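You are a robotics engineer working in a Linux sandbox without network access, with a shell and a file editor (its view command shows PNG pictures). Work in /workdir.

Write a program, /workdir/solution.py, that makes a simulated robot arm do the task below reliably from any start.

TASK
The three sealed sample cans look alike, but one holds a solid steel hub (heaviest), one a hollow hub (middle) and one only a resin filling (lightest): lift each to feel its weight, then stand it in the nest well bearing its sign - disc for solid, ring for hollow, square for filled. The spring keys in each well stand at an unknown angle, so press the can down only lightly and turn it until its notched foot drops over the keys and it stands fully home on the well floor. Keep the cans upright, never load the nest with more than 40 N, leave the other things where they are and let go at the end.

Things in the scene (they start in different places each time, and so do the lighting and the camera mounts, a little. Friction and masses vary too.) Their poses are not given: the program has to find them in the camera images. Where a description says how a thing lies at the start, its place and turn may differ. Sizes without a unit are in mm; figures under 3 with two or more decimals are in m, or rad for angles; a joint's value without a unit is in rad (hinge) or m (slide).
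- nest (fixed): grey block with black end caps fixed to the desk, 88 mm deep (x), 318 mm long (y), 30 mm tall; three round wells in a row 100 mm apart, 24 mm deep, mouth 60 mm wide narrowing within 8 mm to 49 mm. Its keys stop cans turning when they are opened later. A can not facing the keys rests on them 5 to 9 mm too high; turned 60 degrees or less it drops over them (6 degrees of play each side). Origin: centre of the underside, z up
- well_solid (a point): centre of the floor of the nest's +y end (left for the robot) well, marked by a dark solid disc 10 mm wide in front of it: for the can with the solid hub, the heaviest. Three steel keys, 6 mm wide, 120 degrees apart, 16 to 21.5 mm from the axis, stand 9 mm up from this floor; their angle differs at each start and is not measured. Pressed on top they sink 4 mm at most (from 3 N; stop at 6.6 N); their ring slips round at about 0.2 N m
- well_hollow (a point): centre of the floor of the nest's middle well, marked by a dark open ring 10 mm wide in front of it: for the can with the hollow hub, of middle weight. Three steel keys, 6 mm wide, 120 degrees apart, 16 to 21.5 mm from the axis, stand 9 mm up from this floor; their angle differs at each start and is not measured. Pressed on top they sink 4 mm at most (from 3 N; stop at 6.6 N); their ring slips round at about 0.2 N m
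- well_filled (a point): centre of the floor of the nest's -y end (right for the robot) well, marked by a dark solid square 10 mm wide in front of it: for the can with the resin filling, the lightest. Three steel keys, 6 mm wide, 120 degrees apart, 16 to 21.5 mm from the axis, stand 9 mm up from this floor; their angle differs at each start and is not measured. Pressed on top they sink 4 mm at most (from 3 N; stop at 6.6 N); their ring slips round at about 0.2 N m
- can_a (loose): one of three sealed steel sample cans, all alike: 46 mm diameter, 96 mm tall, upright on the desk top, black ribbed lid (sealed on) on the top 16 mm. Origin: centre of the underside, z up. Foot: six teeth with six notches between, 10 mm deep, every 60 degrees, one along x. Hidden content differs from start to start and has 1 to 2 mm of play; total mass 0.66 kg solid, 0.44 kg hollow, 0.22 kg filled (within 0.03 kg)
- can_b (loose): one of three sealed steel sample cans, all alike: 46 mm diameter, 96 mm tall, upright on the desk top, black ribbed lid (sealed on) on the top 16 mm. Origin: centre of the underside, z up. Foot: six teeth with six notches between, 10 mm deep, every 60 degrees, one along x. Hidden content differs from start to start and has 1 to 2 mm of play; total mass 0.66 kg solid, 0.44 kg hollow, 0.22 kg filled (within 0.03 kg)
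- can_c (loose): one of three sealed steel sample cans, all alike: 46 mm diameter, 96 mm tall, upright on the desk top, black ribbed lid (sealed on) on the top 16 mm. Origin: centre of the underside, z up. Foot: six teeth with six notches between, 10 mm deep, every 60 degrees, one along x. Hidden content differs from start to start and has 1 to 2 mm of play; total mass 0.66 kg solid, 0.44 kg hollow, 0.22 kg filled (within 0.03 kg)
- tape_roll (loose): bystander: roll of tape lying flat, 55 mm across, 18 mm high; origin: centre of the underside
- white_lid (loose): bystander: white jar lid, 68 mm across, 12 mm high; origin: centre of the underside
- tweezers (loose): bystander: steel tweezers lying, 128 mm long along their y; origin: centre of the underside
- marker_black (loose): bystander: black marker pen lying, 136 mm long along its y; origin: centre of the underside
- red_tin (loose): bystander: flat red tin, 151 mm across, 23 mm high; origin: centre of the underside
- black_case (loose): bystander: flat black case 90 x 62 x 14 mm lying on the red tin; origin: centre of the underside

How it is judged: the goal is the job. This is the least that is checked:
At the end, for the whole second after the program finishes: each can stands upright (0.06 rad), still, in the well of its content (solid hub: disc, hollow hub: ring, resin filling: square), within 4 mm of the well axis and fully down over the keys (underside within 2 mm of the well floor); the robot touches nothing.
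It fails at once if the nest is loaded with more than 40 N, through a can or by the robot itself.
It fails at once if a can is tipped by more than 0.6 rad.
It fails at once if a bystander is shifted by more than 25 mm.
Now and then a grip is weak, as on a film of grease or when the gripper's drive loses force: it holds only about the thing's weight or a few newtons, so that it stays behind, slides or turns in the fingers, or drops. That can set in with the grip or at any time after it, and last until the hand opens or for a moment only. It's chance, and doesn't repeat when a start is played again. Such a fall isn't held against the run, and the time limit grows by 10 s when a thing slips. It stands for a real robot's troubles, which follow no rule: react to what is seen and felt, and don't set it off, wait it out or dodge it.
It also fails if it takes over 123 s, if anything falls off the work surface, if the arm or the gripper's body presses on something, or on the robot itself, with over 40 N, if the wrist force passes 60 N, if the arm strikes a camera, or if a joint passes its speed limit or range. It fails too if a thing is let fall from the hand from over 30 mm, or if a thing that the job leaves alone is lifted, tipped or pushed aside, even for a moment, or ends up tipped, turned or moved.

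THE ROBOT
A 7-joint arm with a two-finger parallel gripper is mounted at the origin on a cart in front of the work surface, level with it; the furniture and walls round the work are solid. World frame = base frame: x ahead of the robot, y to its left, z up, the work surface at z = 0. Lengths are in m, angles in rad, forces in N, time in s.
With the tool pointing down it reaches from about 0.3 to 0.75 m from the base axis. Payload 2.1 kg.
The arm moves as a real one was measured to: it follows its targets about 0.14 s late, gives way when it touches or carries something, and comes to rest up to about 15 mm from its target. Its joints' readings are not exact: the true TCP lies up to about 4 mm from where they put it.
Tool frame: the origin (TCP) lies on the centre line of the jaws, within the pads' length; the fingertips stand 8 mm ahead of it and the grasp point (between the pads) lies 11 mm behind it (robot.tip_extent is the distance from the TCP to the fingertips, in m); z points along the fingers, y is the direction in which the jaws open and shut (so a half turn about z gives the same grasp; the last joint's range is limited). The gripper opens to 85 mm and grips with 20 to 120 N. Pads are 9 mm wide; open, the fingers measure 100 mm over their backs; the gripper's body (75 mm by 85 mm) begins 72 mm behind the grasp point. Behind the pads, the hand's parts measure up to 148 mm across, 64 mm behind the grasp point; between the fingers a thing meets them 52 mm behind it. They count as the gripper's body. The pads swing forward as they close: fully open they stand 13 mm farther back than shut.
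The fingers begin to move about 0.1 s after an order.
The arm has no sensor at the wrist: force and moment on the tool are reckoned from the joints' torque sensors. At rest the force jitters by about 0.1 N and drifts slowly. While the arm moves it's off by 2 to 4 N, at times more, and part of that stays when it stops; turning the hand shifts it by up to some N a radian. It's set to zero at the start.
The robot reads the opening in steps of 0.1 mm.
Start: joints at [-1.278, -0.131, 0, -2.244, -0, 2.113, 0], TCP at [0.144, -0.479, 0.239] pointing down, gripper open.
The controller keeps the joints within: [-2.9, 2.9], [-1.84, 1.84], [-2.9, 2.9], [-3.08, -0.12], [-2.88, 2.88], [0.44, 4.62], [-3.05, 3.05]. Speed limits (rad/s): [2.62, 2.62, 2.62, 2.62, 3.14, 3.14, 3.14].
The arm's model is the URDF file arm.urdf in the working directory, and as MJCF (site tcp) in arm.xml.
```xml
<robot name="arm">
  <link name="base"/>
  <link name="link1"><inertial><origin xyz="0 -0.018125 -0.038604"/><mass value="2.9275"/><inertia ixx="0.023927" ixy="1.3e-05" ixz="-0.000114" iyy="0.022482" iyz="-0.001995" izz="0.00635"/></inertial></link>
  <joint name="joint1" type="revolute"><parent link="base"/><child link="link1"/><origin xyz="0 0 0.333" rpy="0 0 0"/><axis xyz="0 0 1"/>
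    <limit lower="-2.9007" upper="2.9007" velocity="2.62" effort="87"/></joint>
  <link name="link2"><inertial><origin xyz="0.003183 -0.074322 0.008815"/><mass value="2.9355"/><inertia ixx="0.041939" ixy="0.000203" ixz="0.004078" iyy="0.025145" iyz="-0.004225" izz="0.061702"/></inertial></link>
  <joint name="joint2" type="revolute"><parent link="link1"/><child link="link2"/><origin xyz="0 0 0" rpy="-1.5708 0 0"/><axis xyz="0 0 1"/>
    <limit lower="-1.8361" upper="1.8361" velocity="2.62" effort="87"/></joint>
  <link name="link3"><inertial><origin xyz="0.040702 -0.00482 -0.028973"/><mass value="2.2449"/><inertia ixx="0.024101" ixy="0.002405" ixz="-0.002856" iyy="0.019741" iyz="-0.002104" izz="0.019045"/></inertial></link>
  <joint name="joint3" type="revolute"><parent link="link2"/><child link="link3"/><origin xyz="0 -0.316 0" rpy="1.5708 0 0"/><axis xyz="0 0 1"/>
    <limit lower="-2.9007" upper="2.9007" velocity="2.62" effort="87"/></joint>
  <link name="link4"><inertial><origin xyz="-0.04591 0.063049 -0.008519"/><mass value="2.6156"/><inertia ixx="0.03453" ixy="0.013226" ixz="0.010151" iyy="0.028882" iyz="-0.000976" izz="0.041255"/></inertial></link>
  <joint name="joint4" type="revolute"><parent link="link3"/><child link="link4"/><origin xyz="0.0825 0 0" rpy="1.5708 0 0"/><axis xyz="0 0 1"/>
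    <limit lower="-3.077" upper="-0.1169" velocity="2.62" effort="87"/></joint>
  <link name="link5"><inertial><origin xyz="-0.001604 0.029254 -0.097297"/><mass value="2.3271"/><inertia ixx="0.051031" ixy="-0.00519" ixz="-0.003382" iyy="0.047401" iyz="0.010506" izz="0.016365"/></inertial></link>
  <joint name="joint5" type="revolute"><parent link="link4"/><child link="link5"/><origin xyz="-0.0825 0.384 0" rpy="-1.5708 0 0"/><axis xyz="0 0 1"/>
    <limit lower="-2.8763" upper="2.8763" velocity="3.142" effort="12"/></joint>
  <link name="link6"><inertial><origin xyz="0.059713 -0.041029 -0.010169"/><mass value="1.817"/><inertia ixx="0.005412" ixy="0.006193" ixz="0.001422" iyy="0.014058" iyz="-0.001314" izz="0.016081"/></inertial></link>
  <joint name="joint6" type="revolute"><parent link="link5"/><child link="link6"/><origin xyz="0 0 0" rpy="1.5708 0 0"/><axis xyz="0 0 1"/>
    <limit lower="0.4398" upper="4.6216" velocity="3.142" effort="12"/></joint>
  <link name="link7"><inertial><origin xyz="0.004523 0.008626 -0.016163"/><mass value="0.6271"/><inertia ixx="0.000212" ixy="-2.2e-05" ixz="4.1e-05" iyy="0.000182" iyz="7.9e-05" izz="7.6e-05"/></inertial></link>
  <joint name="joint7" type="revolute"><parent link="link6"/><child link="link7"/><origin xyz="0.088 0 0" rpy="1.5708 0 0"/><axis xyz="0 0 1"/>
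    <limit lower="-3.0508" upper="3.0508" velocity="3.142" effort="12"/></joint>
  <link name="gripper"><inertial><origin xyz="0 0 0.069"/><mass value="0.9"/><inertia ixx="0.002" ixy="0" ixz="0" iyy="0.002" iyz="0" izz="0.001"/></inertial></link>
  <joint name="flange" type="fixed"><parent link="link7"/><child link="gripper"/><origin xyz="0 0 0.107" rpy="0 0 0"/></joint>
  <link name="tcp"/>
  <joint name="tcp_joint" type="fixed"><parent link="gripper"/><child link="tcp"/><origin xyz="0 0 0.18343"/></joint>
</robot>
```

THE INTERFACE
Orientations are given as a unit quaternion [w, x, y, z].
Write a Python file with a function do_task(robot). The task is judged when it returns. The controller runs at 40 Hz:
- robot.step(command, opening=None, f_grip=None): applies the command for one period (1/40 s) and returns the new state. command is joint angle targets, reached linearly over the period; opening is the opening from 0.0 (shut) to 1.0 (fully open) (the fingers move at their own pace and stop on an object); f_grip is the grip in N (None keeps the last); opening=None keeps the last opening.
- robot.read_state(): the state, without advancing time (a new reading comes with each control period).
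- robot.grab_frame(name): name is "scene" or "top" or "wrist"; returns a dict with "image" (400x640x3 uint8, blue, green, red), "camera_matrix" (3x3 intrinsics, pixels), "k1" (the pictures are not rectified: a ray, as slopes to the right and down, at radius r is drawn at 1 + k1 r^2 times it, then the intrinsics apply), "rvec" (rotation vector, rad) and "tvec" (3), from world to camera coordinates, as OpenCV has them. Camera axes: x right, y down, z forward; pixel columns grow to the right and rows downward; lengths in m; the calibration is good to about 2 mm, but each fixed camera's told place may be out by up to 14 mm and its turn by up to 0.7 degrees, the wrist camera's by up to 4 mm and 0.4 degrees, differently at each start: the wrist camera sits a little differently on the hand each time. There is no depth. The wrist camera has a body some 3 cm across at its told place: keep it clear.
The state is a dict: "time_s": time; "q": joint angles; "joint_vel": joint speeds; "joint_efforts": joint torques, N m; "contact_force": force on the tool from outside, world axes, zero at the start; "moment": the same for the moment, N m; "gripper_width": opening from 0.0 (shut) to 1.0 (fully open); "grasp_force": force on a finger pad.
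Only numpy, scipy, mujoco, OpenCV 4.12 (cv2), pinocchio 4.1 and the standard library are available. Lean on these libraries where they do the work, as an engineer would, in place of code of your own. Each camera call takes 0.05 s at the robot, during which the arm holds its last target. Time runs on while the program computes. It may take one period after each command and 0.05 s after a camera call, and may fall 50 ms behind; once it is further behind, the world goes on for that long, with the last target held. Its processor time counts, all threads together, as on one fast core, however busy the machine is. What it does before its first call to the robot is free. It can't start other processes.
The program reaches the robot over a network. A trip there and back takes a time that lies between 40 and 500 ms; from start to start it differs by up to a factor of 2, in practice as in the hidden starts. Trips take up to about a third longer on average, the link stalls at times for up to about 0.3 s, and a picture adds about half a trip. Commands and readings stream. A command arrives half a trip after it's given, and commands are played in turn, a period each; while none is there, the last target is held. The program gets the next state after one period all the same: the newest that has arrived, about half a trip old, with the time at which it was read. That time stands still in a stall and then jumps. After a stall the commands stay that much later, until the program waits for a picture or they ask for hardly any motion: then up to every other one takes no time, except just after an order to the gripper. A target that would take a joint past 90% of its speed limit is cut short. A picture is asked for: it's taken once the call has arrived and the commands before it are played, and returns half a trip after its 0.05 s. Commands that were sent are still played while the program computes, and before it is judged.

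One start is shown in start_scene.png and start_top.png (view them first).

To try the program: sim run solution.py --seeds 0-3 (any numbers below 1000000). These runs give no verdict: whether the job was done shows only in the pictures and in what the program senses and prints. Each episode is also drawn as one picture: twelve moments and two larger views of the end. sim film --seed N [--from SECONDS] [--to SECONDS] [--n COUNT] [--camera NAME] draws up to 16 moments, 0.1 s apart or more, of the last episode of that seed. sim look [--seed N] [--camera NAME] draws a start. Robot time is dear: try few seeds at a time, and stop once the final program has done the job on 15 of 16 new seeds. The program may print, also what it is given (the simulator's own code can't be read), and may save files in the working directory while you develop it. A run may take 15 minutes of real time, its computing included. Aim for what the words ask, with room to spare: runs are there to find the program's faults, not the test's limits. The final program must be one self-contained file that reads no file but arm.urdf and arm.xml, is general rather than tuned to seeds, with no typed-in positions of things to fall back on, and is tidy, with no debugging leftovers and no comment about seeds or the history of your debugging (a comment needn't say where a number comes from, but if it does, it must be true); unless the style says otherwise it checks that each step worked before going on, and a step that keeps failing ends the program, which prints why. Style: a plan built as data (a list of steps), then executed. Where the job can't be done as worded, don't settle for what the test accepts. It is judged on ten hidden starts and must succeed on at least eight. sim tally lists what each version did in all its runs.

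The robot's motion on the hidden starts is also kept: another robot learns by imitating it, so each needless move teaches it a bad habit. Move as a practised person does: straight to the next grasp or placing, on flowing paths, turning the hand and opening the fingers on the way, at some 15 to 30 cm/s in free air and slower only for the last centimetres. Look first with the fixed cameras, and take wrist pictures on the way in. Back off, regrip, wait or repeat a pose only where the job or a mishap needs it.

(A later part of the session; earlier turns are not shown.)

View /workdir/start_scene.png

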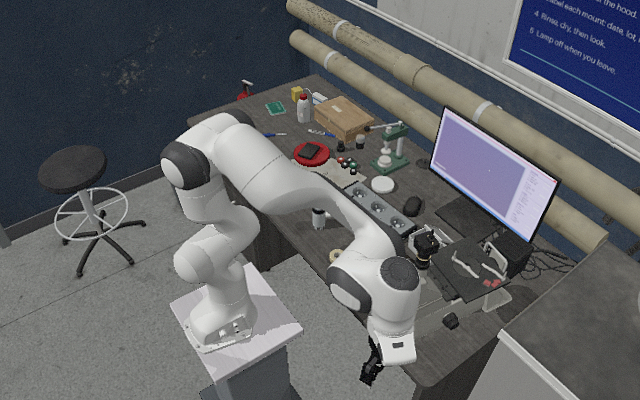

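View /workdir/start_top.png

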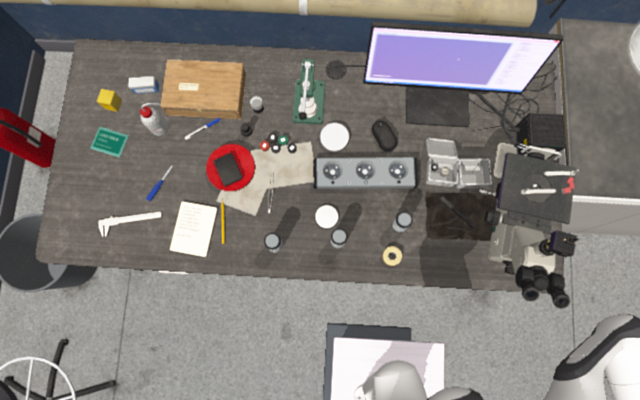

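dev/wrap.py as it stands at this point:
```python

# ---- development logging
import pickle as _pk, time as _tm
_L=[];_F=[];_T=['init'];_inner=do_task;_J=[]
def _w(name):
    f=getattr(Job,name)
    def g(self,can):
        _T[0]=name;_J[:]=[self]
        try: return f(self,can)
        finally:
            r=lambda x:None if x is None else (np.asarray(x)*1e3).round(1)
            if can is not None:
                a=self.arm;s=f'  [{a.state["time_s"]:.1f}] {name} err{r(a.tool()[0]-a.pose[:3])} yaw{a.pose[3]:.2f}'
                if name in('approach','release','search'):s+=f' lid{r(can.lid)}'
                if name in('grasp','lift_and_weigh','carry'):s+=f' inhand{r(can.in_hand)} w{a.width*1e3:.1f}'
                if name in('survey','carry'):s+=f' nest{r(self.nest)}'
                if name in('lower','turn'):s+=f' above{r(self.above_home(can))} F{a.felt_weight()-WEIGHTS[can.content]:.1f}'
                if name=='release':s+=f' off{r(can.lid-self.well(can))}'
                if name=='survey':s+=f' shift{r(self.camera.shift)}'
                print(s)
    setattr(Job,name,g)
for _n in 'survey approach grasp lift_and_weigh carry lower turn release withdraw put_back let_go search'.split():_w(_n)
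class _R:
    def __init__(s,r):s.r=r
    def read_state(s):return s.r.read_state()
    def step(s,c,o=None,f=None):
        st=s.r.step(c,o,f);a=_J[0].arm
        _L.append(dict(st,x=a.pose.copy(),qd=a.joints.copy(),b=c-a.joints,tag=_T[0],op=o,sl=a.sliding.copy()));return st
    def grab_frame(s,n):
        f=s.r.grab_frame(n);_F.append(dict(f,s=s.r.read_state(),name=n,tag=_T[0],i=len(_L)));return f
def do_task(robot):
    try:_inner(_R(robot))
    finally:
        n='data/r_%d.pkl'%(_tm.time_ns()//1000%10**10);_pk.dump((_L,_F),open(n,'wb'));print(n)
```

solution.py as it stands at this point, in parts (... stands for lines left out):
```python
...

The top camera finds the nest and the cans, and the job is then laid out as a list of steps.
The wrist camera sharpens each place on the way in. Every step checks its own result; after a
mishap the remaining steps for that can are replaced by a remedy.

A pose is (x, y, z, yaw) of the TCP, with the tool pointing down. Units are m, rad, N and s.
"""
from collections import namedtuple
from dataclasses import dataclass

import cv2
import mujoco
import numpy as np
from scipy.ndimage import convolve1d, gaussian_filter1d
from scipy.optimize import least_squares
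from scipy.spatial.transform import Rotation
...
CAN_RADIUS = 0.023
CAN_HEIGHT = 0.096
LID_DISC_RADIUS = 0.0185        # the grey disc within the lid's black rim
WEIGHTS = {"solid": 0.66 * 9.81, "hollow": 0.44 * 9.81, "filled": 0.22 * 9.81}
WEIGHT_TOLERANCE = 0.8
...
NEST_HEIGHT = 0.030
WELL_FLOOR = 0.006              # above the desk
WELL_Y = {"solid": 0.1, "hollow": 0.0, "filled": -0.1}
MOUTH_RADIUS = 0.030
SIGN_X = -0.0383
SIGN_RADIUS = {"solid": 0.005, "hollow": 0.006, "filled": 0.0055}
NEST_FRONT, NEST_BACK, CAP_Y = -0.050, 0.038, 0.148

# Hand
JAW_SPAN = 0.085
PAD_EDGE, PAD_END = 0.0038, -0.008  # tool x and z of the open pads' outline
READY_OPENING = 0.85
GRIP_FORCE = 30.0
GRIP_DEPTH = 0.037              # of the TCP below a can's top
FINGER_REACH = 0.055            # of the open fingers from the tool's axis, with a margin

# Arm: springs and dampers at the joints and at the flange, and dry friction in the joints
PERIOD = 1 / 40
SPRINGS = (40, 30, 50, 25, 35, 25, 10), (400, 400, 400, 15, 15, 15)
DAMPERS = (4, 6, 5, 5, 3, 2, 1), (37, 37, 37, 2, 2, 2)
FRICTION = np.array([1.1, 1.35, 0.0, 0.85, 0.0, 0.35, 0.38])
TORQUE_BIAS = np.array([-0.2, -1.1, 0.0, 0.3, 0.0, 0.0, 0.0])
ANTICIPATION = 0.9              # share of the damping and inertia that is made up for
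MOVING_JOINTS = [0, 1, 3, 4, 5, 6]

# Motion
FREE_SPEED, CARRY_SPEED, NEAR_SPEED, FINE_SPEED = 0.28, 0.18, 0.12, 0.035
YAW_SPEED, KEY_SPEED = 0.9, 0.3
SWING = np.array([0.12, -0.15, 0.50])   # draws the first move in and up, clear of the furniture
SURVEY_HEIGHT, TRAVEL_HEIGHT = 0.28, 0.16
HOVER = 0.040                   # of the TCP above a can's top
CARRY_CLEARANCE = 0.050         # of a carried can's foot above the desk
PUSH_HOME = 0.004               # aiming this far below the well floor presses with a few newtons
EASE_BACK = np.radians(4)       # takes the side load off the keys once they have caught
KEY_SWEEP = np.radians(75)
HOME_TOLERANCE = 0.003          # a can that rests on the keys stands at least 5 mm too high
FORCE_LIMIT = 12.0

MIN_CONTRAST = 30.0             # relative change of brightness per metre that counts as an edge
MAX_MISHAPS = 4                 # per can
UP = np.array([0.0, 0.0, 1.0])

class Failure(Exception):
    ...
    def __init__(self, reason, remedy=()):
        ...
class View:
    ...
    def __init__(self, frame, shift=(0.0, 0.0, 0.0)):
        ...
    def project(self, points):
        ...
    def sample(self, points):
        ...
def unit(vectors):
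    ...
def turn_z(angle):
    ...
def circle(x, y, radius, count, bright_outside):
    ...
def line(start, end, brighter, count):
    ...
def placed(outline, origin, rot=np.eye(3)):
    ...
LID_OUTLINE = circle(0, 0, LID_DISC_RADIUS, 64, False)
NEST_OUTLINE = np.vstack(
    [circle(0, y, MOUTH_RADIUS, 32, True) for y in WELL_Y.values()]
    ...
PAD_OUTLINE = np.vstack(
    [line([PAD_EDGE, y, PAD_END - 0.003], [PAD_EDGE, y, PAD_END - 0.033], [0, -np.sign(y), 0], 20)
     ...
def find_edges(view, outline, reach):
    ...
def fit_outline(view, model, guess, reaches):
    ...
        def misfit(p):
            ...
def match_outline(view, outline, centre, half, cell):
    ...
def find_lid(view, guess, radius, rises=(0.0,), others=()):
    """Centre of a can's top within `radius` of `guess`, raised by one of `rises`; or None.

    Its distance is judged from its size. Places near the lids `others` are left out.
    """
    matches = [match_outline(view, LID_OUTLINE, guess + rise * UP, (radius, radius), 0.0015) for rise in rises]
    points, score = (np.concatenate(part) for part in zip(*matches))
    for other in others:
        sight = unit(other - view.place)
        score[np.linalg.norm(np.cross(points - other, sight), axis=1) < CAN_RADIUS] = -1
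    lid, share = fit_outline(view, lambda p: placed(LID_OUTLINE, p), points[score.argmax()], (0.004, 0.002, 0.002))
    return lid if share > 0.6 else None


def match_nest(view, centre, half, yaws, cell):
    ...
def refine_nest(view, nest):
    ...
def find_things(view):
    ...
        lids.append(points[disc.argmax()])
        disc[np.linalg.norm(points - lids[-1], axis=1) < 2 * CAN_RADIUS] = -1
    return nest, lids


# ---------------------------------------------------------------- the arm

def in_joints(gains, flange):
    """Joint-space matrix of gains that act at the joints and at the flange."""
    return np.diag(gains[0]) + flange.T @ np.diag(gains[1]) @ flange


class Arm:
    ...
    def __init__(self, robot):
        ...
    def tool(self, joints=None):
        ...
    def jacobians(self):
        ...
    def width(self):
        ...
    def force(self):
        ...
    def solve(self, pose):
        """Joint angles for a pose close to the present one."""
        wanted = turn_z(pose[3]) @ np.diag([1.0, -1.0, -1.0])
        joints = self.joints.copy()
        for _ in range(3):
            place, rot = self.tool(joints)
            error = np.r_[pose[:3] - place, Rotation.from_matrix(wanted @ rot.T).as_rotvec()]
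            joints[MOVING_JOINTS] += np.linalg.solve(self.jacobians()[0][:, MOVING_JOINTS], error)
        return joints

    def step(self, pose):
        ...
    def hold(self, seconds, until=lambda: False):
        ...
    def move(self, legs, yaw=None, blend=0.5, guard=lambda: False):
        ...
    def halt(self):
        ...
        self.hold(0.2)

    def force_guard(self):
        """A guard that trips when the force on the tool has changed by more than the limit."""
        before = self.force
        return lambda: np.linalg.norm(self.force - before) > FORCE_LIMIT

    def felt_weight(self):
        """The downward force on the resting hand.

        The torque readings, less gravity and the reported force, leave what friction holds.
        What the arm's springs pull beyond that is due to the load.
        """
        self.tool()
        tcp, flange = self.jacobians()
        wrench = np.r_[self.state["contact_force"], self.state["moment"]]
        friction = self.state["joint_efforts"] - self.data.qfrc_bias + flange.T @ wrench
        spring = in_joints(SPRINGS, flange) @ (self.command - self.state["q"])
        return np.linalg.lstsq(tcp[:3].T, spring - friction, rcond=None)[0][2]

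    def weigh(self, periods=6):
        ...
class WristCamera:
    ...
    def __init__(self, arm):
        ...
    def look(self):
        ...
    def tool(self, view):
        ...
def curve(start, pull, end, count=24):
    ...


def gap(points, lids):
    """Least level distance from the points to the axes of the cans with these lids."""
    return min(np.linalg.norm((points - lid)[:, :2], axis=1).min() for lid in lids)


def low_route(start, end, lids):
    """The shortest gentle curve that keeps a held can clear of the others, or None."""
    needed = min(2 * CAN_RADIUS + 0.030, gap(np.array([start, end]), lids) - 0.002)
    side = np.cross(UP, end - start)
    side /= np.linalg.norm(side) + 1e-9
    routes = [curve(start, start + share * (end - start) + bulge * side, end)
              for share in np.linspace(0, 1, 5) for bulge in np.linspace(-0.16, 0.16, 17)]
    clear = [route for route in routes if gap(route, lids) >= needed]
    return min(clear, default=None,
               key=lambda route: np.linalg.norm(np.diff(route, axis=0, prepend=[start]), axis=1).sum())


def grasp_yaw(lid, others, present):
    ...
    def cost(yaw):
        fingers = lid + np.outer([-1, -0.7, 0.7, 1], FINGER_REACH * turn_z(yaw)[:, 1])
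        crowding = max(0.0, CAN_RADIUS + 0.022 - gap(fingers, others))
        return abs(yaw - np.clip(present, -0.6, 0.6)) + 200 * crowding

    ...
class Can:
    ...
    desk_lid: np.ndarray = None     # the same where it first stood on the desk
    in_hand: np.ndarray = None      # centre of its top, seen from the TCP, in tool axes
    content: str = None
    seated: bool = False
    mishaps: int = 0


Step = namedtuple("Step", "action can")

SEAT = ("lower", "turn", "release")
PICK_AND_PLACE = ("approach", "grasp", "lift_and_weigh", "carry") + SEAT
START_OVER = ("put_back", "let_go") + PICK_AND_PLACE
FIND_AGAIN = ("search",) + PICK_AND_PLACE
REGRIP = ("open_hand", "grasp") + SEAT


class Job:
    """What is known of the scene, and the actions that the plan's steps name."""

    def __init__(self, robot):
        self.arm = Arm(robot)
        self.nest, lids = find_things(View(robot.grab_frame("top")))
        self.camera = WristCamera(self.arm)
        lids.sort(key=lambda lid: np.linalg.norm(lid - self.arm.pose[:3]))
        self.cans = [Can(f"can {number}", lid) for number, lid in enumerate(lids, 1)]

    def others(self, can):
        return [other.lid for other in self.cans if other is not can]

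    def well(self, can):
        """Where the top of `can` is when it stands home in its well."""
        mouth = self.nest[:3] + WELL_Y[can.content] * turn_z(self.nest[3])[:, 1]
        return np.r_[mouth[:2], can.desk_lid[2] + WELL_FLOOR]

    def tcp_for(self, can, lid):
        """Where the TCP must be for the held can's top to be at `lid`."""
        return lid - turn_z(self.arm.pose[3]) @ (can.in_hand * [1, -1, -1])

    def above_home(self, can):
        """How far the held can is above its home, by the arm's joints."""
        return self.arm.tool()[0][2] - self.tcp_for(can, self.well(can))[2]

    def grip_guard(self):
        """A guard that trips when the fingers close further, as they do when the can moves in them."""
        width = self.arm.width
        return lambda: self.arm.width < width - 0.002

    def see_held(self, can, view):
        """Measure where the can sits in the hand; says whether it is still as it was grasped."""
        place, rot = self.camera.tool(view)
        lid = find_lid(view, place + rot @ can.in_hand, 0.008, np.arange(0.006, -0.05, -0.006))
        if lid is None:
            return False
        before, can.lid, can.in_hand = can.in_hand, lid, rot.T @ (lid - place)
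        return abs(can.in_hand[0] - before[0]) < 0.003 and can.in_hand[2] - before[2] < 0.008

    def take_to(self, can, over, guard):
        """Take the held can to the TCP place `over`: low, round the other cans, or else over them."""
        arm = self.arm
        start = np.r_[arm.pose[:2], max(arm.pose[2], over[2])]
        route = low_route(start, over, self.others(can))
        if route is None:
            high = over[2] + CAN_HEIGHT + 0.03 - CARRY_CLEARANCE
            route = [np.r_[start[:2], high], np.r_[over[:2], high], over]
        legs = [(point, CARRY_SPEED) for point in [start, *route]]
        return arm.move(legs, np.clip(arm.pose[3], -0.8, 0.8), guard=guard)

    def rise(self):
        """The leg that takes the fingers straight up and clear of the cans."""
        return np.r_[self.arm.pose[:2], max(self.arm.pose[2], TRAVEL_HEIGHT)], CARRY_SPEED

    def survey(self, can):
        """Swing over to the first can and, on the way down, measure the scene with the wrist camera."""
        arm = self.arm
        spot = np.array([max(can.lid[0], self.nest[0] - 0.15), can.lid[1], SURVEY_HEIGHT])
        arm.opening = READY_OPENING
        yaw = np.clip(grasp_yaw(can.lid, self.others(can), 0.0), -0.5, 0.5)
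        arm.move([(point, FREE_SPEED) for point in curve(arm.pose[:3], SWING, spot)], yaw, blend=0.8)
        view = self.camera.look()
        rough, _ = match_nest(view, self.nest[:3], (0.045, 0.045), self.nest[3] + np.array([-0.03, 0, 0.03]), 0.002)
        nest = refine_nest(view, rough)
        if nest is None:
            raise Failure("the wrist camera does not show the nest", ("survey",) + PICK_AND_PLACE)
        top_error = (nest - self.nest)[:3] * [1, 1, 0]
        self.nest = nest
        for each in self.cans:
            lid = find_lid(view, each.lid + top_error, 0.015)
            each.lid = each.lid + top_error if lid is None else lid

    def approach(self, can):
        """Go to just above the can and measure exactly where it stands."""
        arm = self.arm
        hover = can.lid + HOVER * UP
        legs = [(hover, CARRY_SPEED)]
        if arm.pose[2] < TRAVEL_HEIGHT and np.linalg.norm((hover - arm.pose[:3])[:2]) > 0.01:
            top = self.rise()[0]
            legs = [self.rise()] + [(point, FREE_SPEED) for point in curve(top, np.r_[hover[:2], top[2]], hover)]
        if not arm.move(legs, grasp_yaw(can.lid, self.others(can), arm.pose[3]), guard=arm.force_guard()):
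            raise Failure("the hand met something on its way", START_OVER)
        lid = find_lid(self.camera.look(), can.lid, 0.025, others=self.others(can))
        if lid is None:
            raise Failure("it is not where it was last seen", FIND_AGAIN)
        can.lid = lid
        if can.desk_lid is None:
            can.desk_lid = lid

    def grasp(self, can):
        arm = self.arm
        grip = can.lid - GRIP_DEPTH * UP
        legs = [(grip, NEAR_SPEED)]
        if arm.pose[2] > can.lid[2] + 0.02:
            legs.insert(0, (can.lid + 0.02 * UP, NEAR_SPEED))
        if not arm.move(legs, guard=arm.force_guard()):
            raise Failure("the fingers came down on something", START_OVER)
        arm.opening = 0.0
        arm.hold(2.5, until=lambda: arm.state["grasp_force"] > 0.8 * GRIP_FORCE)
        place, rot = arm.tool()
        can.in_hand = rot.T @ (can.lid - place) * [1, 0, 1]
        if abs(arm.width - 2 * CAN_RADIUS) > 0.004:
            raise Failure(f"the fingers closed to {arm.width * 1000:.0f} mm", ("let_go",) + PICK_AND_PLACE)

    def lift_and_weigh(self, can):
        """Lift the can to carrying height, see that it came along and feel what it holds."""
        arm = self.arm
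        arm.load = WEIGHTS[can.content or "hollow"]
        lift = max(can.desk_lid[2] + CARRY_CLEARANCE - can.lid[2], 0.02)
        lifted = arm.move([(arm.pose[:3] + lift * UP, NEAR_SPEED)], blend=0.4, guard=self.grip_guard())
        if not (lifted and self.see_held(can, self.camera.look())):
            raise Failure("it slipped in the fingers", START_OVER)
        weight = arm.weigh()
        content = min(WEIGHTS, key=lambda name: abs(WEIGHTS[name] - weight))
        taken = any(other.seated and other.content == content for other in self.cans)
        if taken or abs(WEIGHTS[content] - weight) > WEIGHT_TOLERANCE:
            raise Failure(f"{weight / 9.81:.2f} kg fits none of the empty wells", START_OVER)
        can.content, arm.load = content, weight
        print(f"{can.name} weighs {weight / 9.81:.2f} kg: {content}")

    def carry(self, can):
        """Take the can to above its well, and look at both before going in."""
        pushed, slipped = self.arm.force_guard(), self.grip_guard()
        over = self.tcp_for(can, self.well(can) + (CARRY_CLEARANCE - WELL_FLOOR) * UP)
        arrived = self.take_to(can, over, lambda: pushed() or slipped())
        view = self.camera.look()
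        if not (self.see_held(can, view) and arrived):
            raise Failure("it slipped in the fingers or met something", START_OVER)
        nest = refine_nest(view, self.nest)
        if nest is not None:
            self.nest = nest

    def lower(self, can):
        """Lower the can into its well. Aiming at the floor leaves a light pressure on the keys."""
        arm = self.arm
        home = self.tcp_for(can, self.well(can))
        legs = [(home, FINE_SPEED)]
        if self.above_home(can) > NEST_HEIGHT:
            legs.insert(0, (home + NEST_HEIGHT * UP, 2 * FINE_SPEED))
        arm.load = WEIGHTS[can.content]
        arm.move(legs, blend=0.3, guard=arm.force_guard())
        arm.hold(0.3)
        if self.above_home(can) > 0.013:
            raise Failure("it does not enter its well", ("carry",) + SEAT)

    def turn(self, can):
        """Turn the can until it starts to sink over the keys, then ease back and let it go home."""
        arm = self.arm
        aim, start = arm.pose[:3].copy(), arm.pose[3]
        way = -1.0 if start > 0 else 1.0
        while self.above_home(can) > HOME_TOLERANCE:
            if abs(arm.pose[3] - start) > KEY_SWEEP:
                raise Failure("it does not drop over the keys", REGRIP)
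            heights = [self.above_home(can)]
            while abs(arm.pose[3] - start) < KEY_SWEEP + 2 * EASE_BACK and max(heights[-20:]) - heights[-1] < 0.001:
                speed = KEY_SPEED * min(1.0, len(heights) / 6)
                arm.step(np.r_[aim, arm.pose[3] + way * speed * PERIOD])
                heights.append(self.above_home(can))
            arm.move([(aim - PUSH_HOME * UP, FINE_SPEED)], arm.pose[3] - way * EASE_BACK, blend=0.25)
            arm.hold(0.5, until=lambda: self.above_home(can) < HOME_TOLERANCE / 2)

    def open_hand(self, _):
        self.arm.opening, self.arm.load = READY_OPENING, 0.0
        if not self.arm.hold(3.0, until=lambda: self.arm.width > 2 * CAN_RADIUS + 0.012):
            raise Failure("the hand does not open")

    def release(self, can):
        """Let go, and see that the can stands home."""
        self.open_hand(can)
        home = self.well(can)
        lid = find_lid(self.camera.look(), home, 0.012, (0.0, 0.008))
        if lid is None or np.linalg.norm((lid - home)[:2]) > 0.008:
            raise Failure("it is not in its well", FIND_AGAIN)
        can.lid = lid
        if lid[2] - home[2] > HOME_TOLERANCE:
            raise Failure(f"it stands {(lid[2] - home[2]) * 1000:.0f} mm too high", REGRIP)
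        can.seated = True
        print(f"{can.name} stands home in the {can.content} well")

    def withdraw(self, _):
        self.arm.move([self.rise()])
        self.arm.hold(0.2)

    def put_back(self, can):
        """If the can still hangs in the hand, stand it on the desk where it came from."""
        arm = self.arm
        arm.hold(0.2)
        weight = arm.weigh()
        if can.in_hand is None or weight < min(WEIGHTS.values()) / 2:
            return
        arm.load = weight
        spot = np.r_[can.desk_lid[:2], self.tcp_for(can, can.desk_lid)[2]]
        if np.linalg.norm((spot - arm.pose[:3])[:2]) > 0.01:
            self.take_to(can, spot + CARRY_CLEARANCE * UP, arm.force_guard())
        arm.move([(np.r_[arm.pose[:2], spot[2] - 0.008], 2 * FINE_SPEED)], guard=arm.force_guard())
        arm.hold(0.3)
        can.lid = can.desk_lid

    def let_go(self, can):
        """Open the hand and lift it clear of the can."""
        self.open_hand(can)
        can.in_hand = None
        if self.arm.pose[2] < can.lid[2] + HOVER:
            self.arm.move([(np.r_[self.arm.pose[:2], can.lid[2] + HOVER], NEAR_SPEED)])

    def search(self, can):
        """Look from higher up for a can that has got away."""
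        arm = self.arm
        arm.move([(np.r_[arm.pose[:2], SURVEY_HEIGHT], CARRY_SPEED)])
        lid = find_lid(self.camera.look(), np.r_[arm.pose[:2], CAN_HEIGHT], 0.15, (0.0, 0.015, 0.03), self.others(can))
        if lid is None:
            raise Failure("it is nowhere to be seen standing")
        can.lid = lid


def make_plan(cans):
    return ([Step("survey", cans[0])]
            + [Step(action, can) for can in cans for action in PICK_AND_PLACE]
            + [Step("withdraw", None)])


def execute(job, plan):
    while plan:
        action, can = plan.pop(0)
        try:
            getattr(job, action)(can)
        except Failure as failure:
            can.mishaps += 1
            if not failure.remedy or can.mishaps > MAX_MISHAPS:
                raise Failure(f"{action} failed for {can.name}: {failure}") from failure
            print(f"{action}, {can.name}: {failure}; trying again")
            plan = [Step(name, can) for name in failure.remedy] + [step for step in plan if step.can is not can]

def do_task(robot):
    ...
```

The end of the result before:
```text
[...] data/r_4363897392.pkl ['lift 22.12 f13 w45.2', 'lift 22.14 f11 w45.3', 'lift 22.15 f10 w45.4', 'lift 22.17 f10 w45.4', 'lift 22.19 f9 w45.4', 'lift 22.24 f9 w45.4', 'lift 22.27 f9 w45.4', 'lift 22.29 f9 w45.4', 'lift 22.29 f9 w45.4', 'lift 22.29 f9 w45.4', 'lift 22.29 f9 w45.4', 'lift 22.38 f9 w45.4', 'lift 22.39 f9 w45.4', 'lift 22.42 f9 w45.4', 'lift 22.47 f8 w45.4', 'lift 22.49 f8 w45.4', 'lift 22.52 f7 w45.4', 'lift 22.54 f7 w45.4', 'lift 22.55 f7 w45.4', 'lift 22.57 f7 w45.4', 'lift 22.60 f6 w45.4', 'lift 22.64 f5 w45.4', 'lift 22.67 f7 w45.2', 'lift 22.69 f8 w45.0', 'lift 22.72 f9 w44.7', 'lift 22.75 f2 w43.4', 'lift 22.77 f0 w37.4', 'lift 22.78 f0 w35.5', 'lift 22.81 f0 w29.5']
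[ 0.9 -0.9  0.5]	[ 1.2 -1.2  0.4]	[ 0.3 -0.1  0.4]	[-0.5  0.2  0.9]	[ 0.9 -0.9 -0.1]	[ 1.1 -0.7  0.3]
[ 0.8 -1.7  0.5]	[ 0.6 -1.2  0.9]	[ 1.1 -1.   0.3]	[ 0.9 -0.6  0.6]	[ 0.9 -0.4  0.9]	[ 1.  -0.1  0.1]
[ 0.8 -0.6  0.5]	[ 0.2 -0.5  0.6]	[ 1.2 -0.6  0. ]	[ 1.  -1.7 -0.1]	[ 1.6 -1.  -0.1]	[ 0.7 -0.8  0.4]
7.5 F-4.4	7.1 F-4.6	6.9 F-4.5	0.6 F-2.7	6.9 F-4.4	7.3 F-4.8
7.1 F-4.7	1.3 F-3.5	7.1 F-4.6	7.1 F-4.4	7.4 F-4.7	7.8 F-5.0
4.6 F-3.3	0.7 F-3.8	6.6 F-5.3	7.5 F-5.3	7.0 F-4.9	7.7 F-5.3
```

```bash
cd /workdir; python - <<'E'
s=open('solution.py').read()
def rep(a,b):
    global s
    assert s.count(a)==1,a
    s=s.replace(a,b)
def between(a,b,new):
    global s
    i=s.index(a);j=s.index(b,i);s=s[:i]+new+s[j:]
rep('CARRY_CLEARANCE = 0.050','CARRY_CLEARANCE = 0.055')
rep('''FINGER_REACH''' + ''' = 0.055''','''LEAST_GRIP_DEPTH = 0.018        # a can that has slid further than this is gripped anew
FINGER_REACH = 0.055''')
rep('''HOME_TOLERANCE = 0.003 ''','''KEY_CATCH = 0.0007              # sinking this far while turning shows that the keys have caught
KEY_HEIGHT = 0.009
HOME_TOLERANCE = 0.003 ''')
rep('''    return lid if share > 0.6 else None
''','''    if share < 0.6 or np.linalg.norm(lid - points[score.argmax()]) > 0.03:
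        return None
    rings = np.array([lid + circle(0, 0, r, 24, True)[:, 0] for r in (0.004, CAN_RADIUS - 0.002)])
    middle, rim = np.median(view.sample(rings), axis=1)
    return lid if middle > 1.4 * rim else None
''')
between('def low_route','    side = np.cross','''def low_route(start, end, lids):
    """The shortest gentle curve that keeps a held can clear of the others, or None."""
    needed = [min(2 * CAN_RADIUS + 0.030, gap(np.array([start, end]), [lid]) - 0.002) for lid in lids]
''')
rep('if gap(route, lids) >= needed]','if all(gap(route, [lid]) >= room for lid, room in zip(lids, needed))]')
between('SEAT = ("lower"','def make_plan','''SEAT = ("lower", "turn", "release")
PICK_AND_PLACE = ("approach", "grasp", "lift_and_weigh", "carry") + SEAT


class Job:
    """What is known of the scene, and the actions that the plan's steps name."""

    def __init__(self, robot):
        self.arm = Arm(robot)
        self.nest, lids = find_things(View(robot.grab_frame("top")))
        self.camera = WristCamera(self.arm)
        lids.sort(key=lambda lid: np.linalg.norm(lid - self.arm.pose[:3]))
        self.cans = [Can(f"can {number}", lid) for number, lid in enumerate(lids, 1)]

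    # Helpers

    def others(self, can):
        return [other.lid for other in self.cans if other is not can]

    def home(self, can):
        """Where the top of the can is when it stands home in its well."""
        mouth = self.nest[:3] + WELL_Y[can.content] * turn_z(self.nest[3])[:, 1]
        return np.r_[mouth[:2], can.desk_lid[2] + WELL_FLOOR]

    def tcp_for(self, can, lid):
        """Where the TCP must be for the held can's top to be at `lid`."""
        return lid - pointing_down(self.arm.pose[3]) @ can.in_hand

    def above_home(self, can):
        """How far the held can is above its home, by the arm's joints."""
        return self.arm.tool()[0][2] - self.tcp_for(can, self.home(can))[2]

    def rise(self):
        """The leg that takes the fingers straight up and clear of the cans."""
        return np.r_[self.arm.pose[:2], max(self.arm.pose[2], TRAVEL_HEIGHT)], CARRY_SPEED

    def take_to(self, can, over, guard):
        """Take the held can to the TCP place `over`: low, round the other cans, or else over them."""
        arm = self.arm
        start = np.r_[arm.pose[:2], max(arm.pose[2], over[2])]
        route = low_route(start, over, self.others(can))
        if route is None:
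            high = over[2] - CARRY_CLEARANCE + CAN_HEIGHT + 0.03
            route = [np.r_[start[:2], high], np.r_[over[:2], high], over]
        legs = [(point, CARRY_SPEED) for point in [start, *route]]
        return arm.move(legs, np.clip(arm.pose[3], -0.8, 0.8), guard=guard)

    def check_hold(self, can):
        """Measure where the can sits in the hand, and fail if it is no longer well held."""
        view = self.camera.look()
        place, rot = self.camera.tool(view)
        lid = find_lid(view, place + rot @ can.in_hand, 0.012, np.arange(0.012, -0.07, -0.006))
        if lid is not None:
            before, can.lid, can.in_hand = can.in_hand, lid, rot.T @ (lid - place)
            if abs(can.in_hand[0] - before[0]) < 0.003 and can.in_hand[2] < -LEAST_GRIP_DEPTH:
                return view
        if self.arm.weigh() > WEIGHTS[can.content or "filled"] - WEIGHT_TOLERANCE:
            raise Failure("it has shifted in the fingers", ("put_back", "let_go") + PICK_AND_PLACE)
        search = ("search",) if lid is None else ()
        raise Failure("it has slipped from the fingers", ("let_go",) + search + PICK_AND_PLACE)

    # Steps of the plan

    def swing_in(self, can):
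        """Swing over to a place above the first can from which the nest shows too."""
        arm = self.arm
        spot = np.array([max(can.lid[0], self.nest[0] - 0.15), can.lid[1], SURVEY_HEIGHT])
        arm.opening = READY_OPENING
        yaw = np.clip(grasp_yaw(can.lid, self.others(can), 0.0), -0.5, 0.5)
        arm.move([(point, FREE_SPEED) for point in curve(arm.pose[:3], SWING, spot)], yaw, blend=0.8)

    def survey(self, _):
        """Measure the nest and the cans with the wrist camera."""
        view = self.camera.look()
        rough, _ = match_nest(view, self.nest[:3], (0.045, 0.045), self.nest[3] + np.array([-0.03, 0, 0.03]), 0.002)
        nest = refine_nest(view, rough)
        if nest is None:
            raise Failure("the wrist camera does not show the nest", ("face_nest", "survey") + PICK_AND_PLACE)
        top_error = (nest - self.nest)[:3] * [1, 1, 0]
        self.nest = nest
        for can in self.cans:
            can.lid = can.lid + top_error
            seen = find_lid(view, can.lid, 0.015)
            if seen is not None:
                sight = seen - view.place
                can.lid = view.place + sight * (can.lid[2] - view.place[2]) / sight[2]

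    def approach(self, can):
        """Go to just above the can and measure exactly where it stands."""
        arm = self.arm
        hover = can.lid + HOVER * UP
        legs = [(hover, CARRY_SPEED)]
        if arm.pose[2] < TRAVEL_HEIGHT and np.linalg.norm((hover - arm.pose[:3])[:2]) > 0.01:
            top = self.rise()[0]
            legs = [self.rise()] + [(point, FREE_SPEED) for point in curve(top, np.r_[hover[:2], top[2]], hover)]
        if not arm.move(legs, grasp_yaw(can.lid, self.others(can), arm.pose[3]), guard=arm.force_guard()):
            raise Failure("the hand met something on its way", ("search",) + PICK_AND_PLACE)
        lid = find_lid(self.camera.look(), can.lid, 0.025, others=self.others(can))
        if lid is None:
            raise Failure("it is not where it was last seen", ("search",) + PICK_AND_PLACE)
        can.lid = lid
        if can.desk_lid is None:
            can.desk_lid = lid

    def grasp(self, can):
        arm = self.arm
        legs = [(can.lid - GRIP_DEPTH * UP, NEAR_SPEED)]
        if arm.pose[2] > can.lid[2] + HOVER / 2:
            legs.insert(0, (can.lid + HOVER / 2 * UP, NEAR_SPEED))
        if not arm.move(legs, guard=arm.force_guard()):
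            raise Failure("the fingers came down on something", ("let_go",) + PICK_AND_PLACE)
        arm.opening = 0.0
        arm.hold(2.5, until=lambda: arm.width < 2 * CAN_RADIUS)
        arm.hold(0.075)
        if abs(arm.width - 2 * CAN_RADIUS) > 0.004:
            raise Failure(f"the fingers closed to {arm.width * 1000:.0f} mm", ("let_go",) + PICK_AND_PLACE)
        place, rot = arm.tool()
        can.in_hand = rot.T @ (can.lid - place) * [1, 0, 1]

    def lift_and_weigh(self, can):
        """Lift the can to carrying height, see that it came along and feel what it holds."""
        arm = self.arm
        arm.load = WEIGHTS[can.content or "hollow"]
        lift = max(can.desk_lid[2] + CARRY_CLEARANCE - can.lid[2], 0.02)
        arm.move([(arm.pose[:3] + lift * UP, NEAR_SPEED)], blend=0.4, guard=arm.grip_guard())
        self.check_hold(can)
        weight = arm.weigh()
        content = content_for(weight)
        if content is None or any(other.seated and other.content == content for other in self.cans):
            raise Failure(f"{weight / 9.81:.2f} kg fits none of the empty wells",
                          ("put_back", "let_go") + PICK_AND_PLACE)
        can.content, arm.load = content, weight
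        print(f"{can.name} weighs {weight / 9.81:.2f} kg: {content}")

    def carry(self, can):
        """Take the can to above its well, and check can, weight and well before going in."""
        pushed, slipped = self.arm.force_guard(), self.arm.grip_guard()
        over = self.tcp_for(can, self.home(can) + (CARRY_CLEARANCE - WELL_FLOOR) * UP)
        arrived = self.take_to(can, over, lambda: pushed() or slipped())
        nest = refine_nest(self.check_hold(can), self.nest)
        if not arrived:
            raise Failure("it was jolted on its way", ("carry",) + SEAT)
        if content_for(self.arm.weigh(3)) != can.content:
            raise Failure("its weight feels different now", ("lift_and_weigh", "carry") + SEAT)
        if nest is not None:
            self.nest = nest

    def lower(self, can):
        """Lower the can into its well. Aiming at the floor leaves a light pressure on the keys."""
        arm = self.arm
        aim = self.tcp_for(can, self.home(can))
        legs = [(aim, FINE_SPEED)]
        if self.above_home(can) > NEST_HEIGHT:
            legs.insert(0, (aim + NEST_HEIGHT * UP, 2 * FINE_SPEED))
        arm.load = WEIGHTS[can.content]
        arm.move(legs, blend=0.3, guard=arm.force_guard())
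        arm.hold(0.3)
        if self.above_home(can) > KEY_HEIGHT:
            self.check_hold(can)
            if self.above_home(can) > KEY_HEIGHT + 0.002:
                raise Failure("it does not enter its well", ("carry",) + SEAT)

    def turn(self, can):
        """Turn the can until it starts to sink over the keys, then ease back and let it go home."""
        arm = self.arm
        start = arm.pose[3]
        way = -1.0 if start > 0 else 1.0
        while self.above_home(can) > HOME_TOLERANCE:
            if abs(arm.pose[3] - start) > KEY_SWEEP:
                raise Failure("it does not drop over the keys", ("release",))
            aim = self.tcp_for(can, self.home(can))
            if abs(aim[2] - arm.pose[2]) > 0.001:
                arm.move([(aim, FINE_SPEED)], blend=0.25)
            recent = deque([self.above_home(can)], maxlen=20)
            while max(recent) - recent[-1] < KEY_CATCH and abs(arm.pose[3] - start) < KEY_SWEEP + 2 * EASE_BACK:
                arm.step(arm.pose + [0, 0, 0, way * KEY_SPEED * PERIOD * min(1.0, len(recent) / 6)])
                recent.append(self.above_home(can))
            arm.move([(aim - PUSH_HOME * UP, FINE_SPEED)], arm.pose[3] - way * EASE_BACK, blend=0.25)
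            arm.hold(0.6, until=lambda: self.above_home(can) < HOME_TOLERANCE / 2)
            if self.above_home(can) > HOME_TOLERANCE:
                self.check_hold(can)

    def release(self, can):
        """Let go, and see that the can stands home."""
        self.arm.open_hand()
        home = self.home(can)
        lid = find_lid(self.camera.look(), home, 0.012, (0.0, KEY_HEIGHT))
        if lid is None or np.linalg.norm((lid - home)[:2]) > 0.006:
            raise Failure("it is not in its well", ("search",) + PICK_AND_PLACE)
        can.lid = lid
        if lid[2] - home[2] > HOME_TOLERANCE:
            raise Failure(f"it stands {(lid[2] - home[2]) * 1000:.0f} mm too high", ("grasp",) + SEAT)
        can.seated = True
        print(f"{can.name} stands home in the {can.content} well")

    def withdraw(self, _):
        self.arm.move([self.rise()])
        self.arm.hold(0.2)

    # Steps that only remedies use

    def face_nest(self, _):
        """Go where the fingers hide none of the nest."""
        self.arm.move([(np.r_[self.nest[:2] - [0.04, 0], SURVEY_HEIGHT], FREE_SPEED)], self.nest[3])

    def put_back(self, can):
        """Stand the held can on the desk where it came from."""
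        arm = self.arm
        spot = np.r_[can.desk_lid[:2], self.tcp_for(can, can.desk_lid)[2]]
        if np.linalg.norm((spot - arm.pose[:3])[:2]) > 0.01:
            self.take_to(can, spot + CARRY_CLEARANCE * UP, arm.force_guard())
        arm.move([(np.r_[arm.pose[:2], spot[2] - 2 * PUSH_HOME], 2 * FINE_SPEED)], guard=arm.force_guard())
        arm.hold(0.3)
        if arm.weigh() > min(WEIGHTS.values()) - WEIGHT_TOLERANCE:
            raise Failure("it does not reach the desk", ("put_back", "let_go") + PICK_AND_PLACE)
        can.lid = np.r_[arm.pose[:2], can.desk_lid[2]]

    def let_go(self, can):
        """Open the hand and lift it clear of the can."""
        self.arm.open_hand()
        if self.arm.pose[2] < can.lid[2] + HOVER:
            self.arm.move([(np.r_[self.arm.pose[:2], can.lid[2] + HOVER], NEAR_SPEED)])

    def search(self, can):
        """Look from higher up for a can that has got away."""
        arm = self.arm
        arm.move([(np.r_[arm.pose[:2], SURVEY_HEIGHT], CARRY_SPEED)])
        lid = find_lid(self.camera.look(), np.r_[arm.pose[:2], CAN_HEIGHT], 0.16,
                       (0.0, NEST_HEIGHT / 2, NEST_HEIGHT), self.others(can))
        if lid is None:
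            raise Failure("it is nowhere to be seen standing, so it has probably fallen over")
        can.lid = lid


''')
rep('return ([Step("survey", cans[0])]','return ([Step("swing_in", cans[0]), Step("survey", cans[0])]')
rep('from collections import namedtuple','from collections import deque, namedtuple')
rep('wanted = turn_z(pose[3]) @ np.diag([1.0, -1.0, -1.0])','wanted = pointing_down(pose[3])')
rep('def in_joints(','''def pointing_down(yaw):
    return turn_z(yaw) @ np.diag([1.0, -1.0, -1.0])


def in_joints(''')
rep('''    def felt_weight(self):''','''    def grip_guard(self):
        """A guard that trips when the fingers close further, as they do when a can moves out of them."""
        before = self.width
        return lambda: self.width < before - 0.002

    def open_hand(self):
        self.opening, self.load = READY_OPENING, 0.0
        if not self.hold(3.0, until=lambda: self.width > 2 * CAN_RADIUS + 0.012):
            raise Failure("the hand does not open")

    def felt_weight(self):''')
rep('''Step = namedtuple''','''def content_for(weight):
    """The content that gives a can this weight, or None."""
    return next((name for name, nominal in WEIGHTS.items() if abs(weight - nominal) < WEIGHT_TOLERANCE), None)


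Step = namedtuple''')
open('solution.py','w').write(s)
E
sed -i "s/self.well(can)/self.home(can)/; s/'survey approach/'swing_in face_nest survey approach/" dev/wrap.py
cat > /tmp/t10.py <<'E'
import sys,glob,pickle;sys.path.insert(0,'.')
import solution as S,numpy as np
np.set_printoptions(precision=2,suppress=True,linewidth=170)
fo=S.fit_outline;sh=[]
def f2(*a):
    r=fo(*a);sh.append(r[1]);return r
S.fit_outline=f2
for fn in sorted(glob.glob('data/r_4*')):
    L,F=pickle.load(open(fn,'rb'))
    class R:
        def read_state(s):return F[1]['s']
        def grab_frame(s,n):return F[0] if n=='top' else F[1]
    j=S.Job(R());j.camera.look=lambda:S.View(F[2],j.camera.shift);sh.clear();j.survey(None);a=[sh[0]];b=[];c=[];w=[]
    for f in F[3:]:
        v=S.View(f,j.camera.shift);p,rot=j.camera.tool(v)
        if f['tag']=='carry':
            S.refine_nest(v,j.nest);a.append(sh[-1]);l=L[f['i']];j.arm.state=l;j.arm.command=L[f['i']-1]['qd']+L[f['i']-1]['b'];w.append(j.arm.felt_weight()/9.81)
        lid=S.find_lid(v,p+(-.04 if f['tag']=='approach' else .036)*S.UP,.012,np.arange(.012,-.07,-.006));b.append(sh[-1])
        if lid is None:c.append(0);continue
        m,r=np.median(v.sample(np.array([lid+S.circle(0,0,r,24,True)[:,0] for r in(.004,.021)])),axis=1);c.append(m/r)
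    print('nest',np.array(a),'lid min share %.2f ratio %.1f'%(min(b),min(c)),np.array(w))
E
python /tmp/t10.py
```

```text
nest [0.89 0.83 0.74 0.62] lid min share 1.00 ratio 3.8 [0.23 0.66 0.43]
nest [0.81 0.88 0.79 0.61] lid min share 0.97 ratio 3.1 [0.2  0.44 0.67]
nest [0.96 0.83 0.78 0.64] lid min share 0.98 ratio 2.4 [0.44 0.2  0.65]
nest [0.84 0.86 0.7  0.7 ] lid min share 0.97 ratio 3.3 [0.2  0.65 0.43]
nest [0.93 0.82 0.71 0.71] lid min share 1.00 ratio 4.1 [0.44 0.61 0.2 ]
nest [0.95 0.85 0.81 0.6 ] lid min share 1.00 ratio 3.4 [0.41 0.21 0.63]
nest [0.9  0.85 0.75 0.67] lid min share 0.92 ratio 2.5 [0.2  0.65 0.44]
nest [0.89 0.78 0.77 0.75] lid min share 1.00 ratio 4.5 [0.64 0.2  0.43]
nest [0.91 0.83 0.68 0.72] lid min share 0.98 ratio 4.1 [0.44 0.67 0.21]
nest [0.88 0.86 0.68 0.66] lid min share 0.80 ratio 4.0 [0.2  0.44 0.62]
```

```bash
cd /workdir; cat > dev/inj.py <<'E'

_done=set();_ov=[0,None];_cur=[None];_n=[0]
_st=_R.step
def _step(s,c,o=None,f=None):
    _n[0]+=1
    for key,(cn,tag,at,dur) in _FAULTS.items():
        if key not in _done and _cur[0]==(cn,tag) and _n[0]>=at:_done.add(key);_ov[0]=dur;print('   INJECT',key)
    if o>0:_ov[0]=0
    if _ov[0]>0:_ov[0]-=1;o=.56
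    return _st(s,c,o,f)
_R.step=_step
def _w2(name):
    f=getattr(Job,name)
    def g(self,can):
        _cur[0]=(can.name,name);_n[0]=0
        if _SHIFT and name=='carry' and 'shift' not in _done:_done.add('shift');can.in_hand=can.in_hand+[.005,0,0]
        return f(self,can)
    setattr(Job,name,g)
for _x in 'approach grasp lift_and_weigh carry lower turn release'.split():_w2(_x)
E
(cat solution.py dev/wrap.py dev/inj.py; echo "_SHIFT=1;_FAULTS={'noturn':('can 2','turn',1,999),'fall':('can 3','lower',22,999)};low_route=lambda *a:None") > dev/i1.py
(cat solution.py dev/wrap.py dev/inj.py; echo "_SHIFT=0;_FAULTS={'slide':('can 1','lower',15,4),'drop':('can 3','carry',14,10)}") > dev/i2.py
sim run dev/i1.py --seeds 7; sim run dev/i2.py --seeds 6
```

```text
seed 7: ran (86.95 s, 0.4 s of it while the program computed)
  peaks (forces smoothed over 0.04 s; joint_speed as a share of its limit): {'wrist_N': 11.04, 'joint_speed': 0.37}
  printed:
      [4.2] swing_in err[-10.4  -3.1   4.2] yaw0.00
      [4.8] survey err[-0.8  0.9 -1.2] yaw0.00 nest[ 624.2  114.3   34.5 -131. ] shift[-0.1  0.3  0.3]
      [6.6] approach err[ 0.2  1.1 -0.4] yaw0.00 lid[496.1 -17.9  98.2]
      [8.4] grasp err[0.9 0.6 0.4] yaw0.00 inhand[ -0.9   0.  -36.6] w44.8
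    can 1 weighs 0.42 kg: hollow
      [9.9] lift_and_weigh err[0.3 0.5 1.2] yaw0.00 inhand[ -0.6   0.1 -37. ] w44.8
      [13.1] carry err[ 0.3  1.3 -3.2] yaw0.00 inhand[ -0.6   0.2 -36.9] w44.8 nest[ 624.2  114.3   34.5 -131. ]
    carry, can 1: it has shifted in the fingers; trying again
      [17.8] put_back err[-0.5 -0.3  0.7] yaw0.00
    put_back, can 1: it does not reach the desk; trying again
      [18.9] put_back err[-0.1 -0.3  8.3] yaw0.00
      [20.5] let_go err[ 0.2 -0.3 -5.4] yaw0.00
      [21.5] approach err[-0.2 -0.3 -0.3] yaw0.00 lid[494.9 -18.7  98.2]
      [23.3] grasp err[1.  0.1 0.4] yaw0.00 inhand[ -0.9   0.  -36.6] w44.8
    can 1 weighs 0.42 kg: hollow
      [24.8] lift_and_weigh err[0.3 0.1 1.3] yaw0.00 inhand[ -0.4   0.2 -36.7] w44.7
      [27.7] carry err[ 0.4  0.7 -2.8] yaw0.00 inhand[ -0.4   0.2 -36.7] w44.7 nest[ 625.3  110.7   32.6 -128.6]
      [29.5] lower err[0.8 0.1 1. ] yaw0.00 above1.0 F-2.6
      [29.5] turn err[0.8 0.1 1. ] yaw0.00 above1.0 F-2.6
    can 1 stands home in the hollow well
      [30.4] release err[ 0.5 -0.  -0.7] yaw0.00 lid[625.7 109.5 104.9] off[ 0.4 -1.2  0.7]
      [32.4] approach err[ 0.9  0.7 -1. ] yaw0.00 lid[519.7 127.7  98.4]
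      [34.2] grasp err[ 0.9 -0.3 -0.1] yaw0.00 inhand[ -0.9  -0.  -37.1] w44.8
    can 2 weighs 0.21 kg: filled
      [35.7] lift_and_weigh err[ 1.7 -0.2  4.3] yaw0.00 inhand[ -0.3   0.2 -37.3] w44.8
      [38.4] carry err[ 0.5  0.2 -2.1] yaw0.00 inhand[ -0.3   0.2 -37.1] w44.8 nest[ 625.6  111.    33.2 -129. ]
      [40.1] lower err[ 2.  -0.1  7.6] yaw0.00 above7.6 F-4.3
       INJECT noturn
      [41.1] turn err[ 1.7 -0.1  5.1] yaw0.04 above1.1 F-3.4
      [42.0] release err[ 0.2 -0.1 -0.9] yaw0.04 lid[613.1  11.3 113.6] off[ 0.4 -0.5  9.2]
    release, can 2: it stands 9 mm too high; trying again
      [43.2] grasp err[ 0.   0.5 -0.2] yaw0.04 inhand[ -0.    0.  -37.2] w44.7
      [44.1] lower err[ 0.6 -0.   7. ] yaw0.04 above7.0 F-5.4
      [51.9] turn err[ 0.7 -0.1  5.2] yaw-1.34 above1.2 F-2.3
    can 2 stands home in the filled well
      [52.9] release err[ 0.1 -0.1 -1.1] yaw-1.34 lid[614.   12.6 104.9] off[1.2 0.7 0.5]
      [55.8] approach err[ 0.1 -0.5 -0.6] yaw-0.60 lid[485.1 326.2  99.3]
      [57.5] grasp err[ 1.3 -0.5 -0.4] yaw-0.60 inhand[ -1.4   0.  -37.4] w44.7
    can 3 weighs 0.62 kg: solid
      [59.0] lift_and_weigh err[ 0.  -1.4 -3.1] yaw-0.60 inhand[ -0.5   0.3 -36.8] w44.7
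      [62.1] carry err[ 1.  -1.1 -3.5] yaw-0.60 inhand[ -0.5   0.3 -36.6] w44.7 nest[ 625.1  110.4   33.3 -126.5]
       INJECT fall
      [64.3] lower err[ 3.2 -0.6 13.3] yaw-0.60 above4.9 F-7.5
      [71.4] turn err[ 4.2  0.6 13.7] yaw0.78 above4.8 F-7.4
    turn, can 3: it has slipped from the fingers; trying again
      [73.0] let_go err[ 0.5 -0.6 -6.1] yaw0.78
      [74.2] approach err[ 0.8  0.2 -1.4] yaw0.60 lid[637.9 208.7 110.3]
      [76.0] grasp err[ 0.7  0.1 -1. ] yaw0.60 inhand[ -0.7  -0.  -38. ] w44.8
    can 3 weighs 0.64 kg: solid
      [77.4] lift_and_weigh err[0.5 0.  0.6] yaw0.60 inhand[ -0.4   0.2 -37.6] w44.8
      [79.3] carry err[ 0.5 -0.1 -3.7] yaw0.60 inhand[ -0.4   0.2 -37.5] w44.8 nest[ 625.2  110.8   32.6 -126.6]
      [81.1] lower err[ 0.7 -0.   7. ] yaw0.60 above7.0 F-4.7
      [83.2] turn err[0.6 0.4 3.9] yaw0.16 above-0.1 F-2.4
    can 3 stands home in the solid well
      [84.2] release err[ 0.3  0.5 -0. ] yaw0.16 lid[638.6 210.6 105.1] off[ 0.8  0.6 -0.2]
    Done: all three cans stand home.
    data/r_4674084338.pkl
seed 7 drawn, picture: /workdir/pics/film_18_7.png
1 run
seed 6: ran (73.75 s, 0.29 s of it while the program computed)
  peaks (forces smoothed over 0.04 s; joint_speed as a share of its limit): {'wrist_N': 12.52, 'joint_speed': 0.42}
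  printed:
      [4.0] swing_in err[-17.2  -4.5   9. ] yaw0.00
      [4.7] survey err[-0.9  1.  -1. ] yaw0.00 nest[619.  151.9  34.9 -67.6] shift[-2.3 -0.2  2.4]
      [6.5] approach err[ 0.1  1.1 -0.2] yaw0.00 lid[465.4 -52.3  98.5]
      [8.2] grasp err[1.2 0.7 0.6] yaw0.00 inhand[ -1.1   0.  -36.4] w44.8
    can 1 weighs 0.64 kg: solid
      [9.7] lift_and_weigh err[-1.3  0.7 -2.3] yaw0.00 inhand[ -0.2   0.  -35.8] w44.7
      [12.8] carry err[-0.5 -0.  -1.5] yaw0.00 inhand[ -0.3   0.  -35.8] w44.7 nest[619.1 148.8  33.3 -63. ]
       INJECT slide
      [15.3] lower err[-1.3 -0.7  1. ] yaw0.00 above0.8 F-0.1
    lower, can 1: it has shifted in the fingers; trying again
      [20.0] put_back err[ 1.6 -0.4  7.3] yaw0.00
      [21.4] let_go err[  0.3  -0.2 -18.7] yaw0.00
      [22.4] approach err[-0.3 -0.2  0.1] yaw0.00 lid[463.3 -52.3  98.5]
      [24.2] grasp err[ 0.8 -0.4  0.6] yaw0.00 inhand[ -0.8  -0.  -36.4] w44.8
    can 1 weighs 0.64 kg: solid
      [25.7] lift_and_weigh err[ 0.4 -0.4  1.8] yaw0.00 inhand[ -0.2   0.  -35.8] w44.7
      [28.8] carry err[-0.4  0.  -1.4] yaw0.00 inhand[ -0.1   0.1 -35.6] w44.7 nest[619.2 148.8  33.3 -63.1]
      [30.5] lower err[0.7 0.3 0.7] yaw0.00 above0.7 F-1.1
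      [30.5] turn err[0.7 0.3 0.7] yaw0.00 above0.7 F-1.1
    can 1 stands home in the solid well
      [31.5] release err[1.4 0.5 0. ] yaw0.00 lid[625.8 248.3 105. ] off[ 0.4 -0.3  0.5]
      [34.0] approach err[ 0.6 -0.1 -0.2] yaw0.00 lid[429.2 102.2  98. ]
      [35.7] grasp err[ 1.2 -0.2  0.7] yaw0.00 inhand[ -1.2  -0.  -36.3] w44.8
    can 2 weighs 0.20 kg: filled
      [37.2] lift_and_weigh err[ 2.1 -0.   4.8] yaw0.00 inhand[ -0.1   0.1 -36.4] w44.7
      [39.4] carry err[-0.5  0.  -1.2] yaw0.00 inhand[ -0.    0.1 -36.2] w44.7 nest[620.1 149.2  32.3 -65.1]
      [41.2] lower err[ 1.1 -0.2  7.6] yaw0.00 above7.6 F-4.8
      [44.2] turn err[0.4 0.2 4.9] yaw0.70 above0.9 F-6.3
    can 2 stands home in the filled well
      [45.4] release err[-0.2  0.2 -1.3] yaw0.70 lid[614.6  48.6 104.7] off[ 0.9 -0.8  0.7]
      [48.5] approach err[ 0.6 -0.9 -0.7] yaw0.60 lid[420.6 360.   98.7]
      [50.2] grasp err[ 1.5 -0.3 -0.2] yaw0.60 inhand[ -1.1  -0.  -37.2] w44.8
    can 3 weighs 0.44 kg: hollow
      [51.7] lift_and_weigh err[ 1.  -0.7  0.6] yaw0.60 inhand[ -0.1   0.2 -36.7] w44.7
       INJECT drop
      [54.2] carry err[3.2 2.  7.6] yaw0.60 inhand[ -0.1   0.2 -36.7] w0.0 nest[620.1 149.2  32.3 -65.1]
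    carry, can 3: it has slipped from the fingers; trying again
      [56.1] let_go err[ 0.3  0.2 -5.9] yaw0.60
      [57.7] search err[-0.2 -0.1 -1.3] yaw0.60 lid[440.7 331.2 100.7]
      [59.5] approach err[ 1.2 -0.8 -0.9] yaw0.60 lid[442.3 330.   98.3]
      [61.3] grasp err[ 1.6 -0.5 -0.2] yaw0.60 inhand[ -1.   -0.  -37.2] w44.8
    can 3 weighs 0.43 kg: hollow
      [62.8] lift_and_weigh err[ 1.  -0.9  0.6] yaw0.60 inhand[ -0.2   0.2 -37. ] w44.7
      [65.3] carry err[-0.2 -1.  -1.2] yaw0.60 inhand[ -0.2   0.2 -37. ] w44.7 nest[619.8 149.1  32.6 -64.6]
      [67.1] lower err[ 0.8 -0.7  6.8] yaw0.60 above6.8 F-4.6
      [69.7] turn err[ 0.9 -1.3  4.2] yaw0.03 above0.2 F-4.6
    can 3 stands home in the hollow well
      [71.0] release err[ 0.3 -1.5 -1.2] yaw0.03 lid[620.  148.7 104.8] off[ 0.3 -0.5  0.1]
    Done: all three cans stand home.
    data/r_4784203915.pkl
seed 6 drawn, picture: /workdir/pics/film_19_6.png
1 run
```

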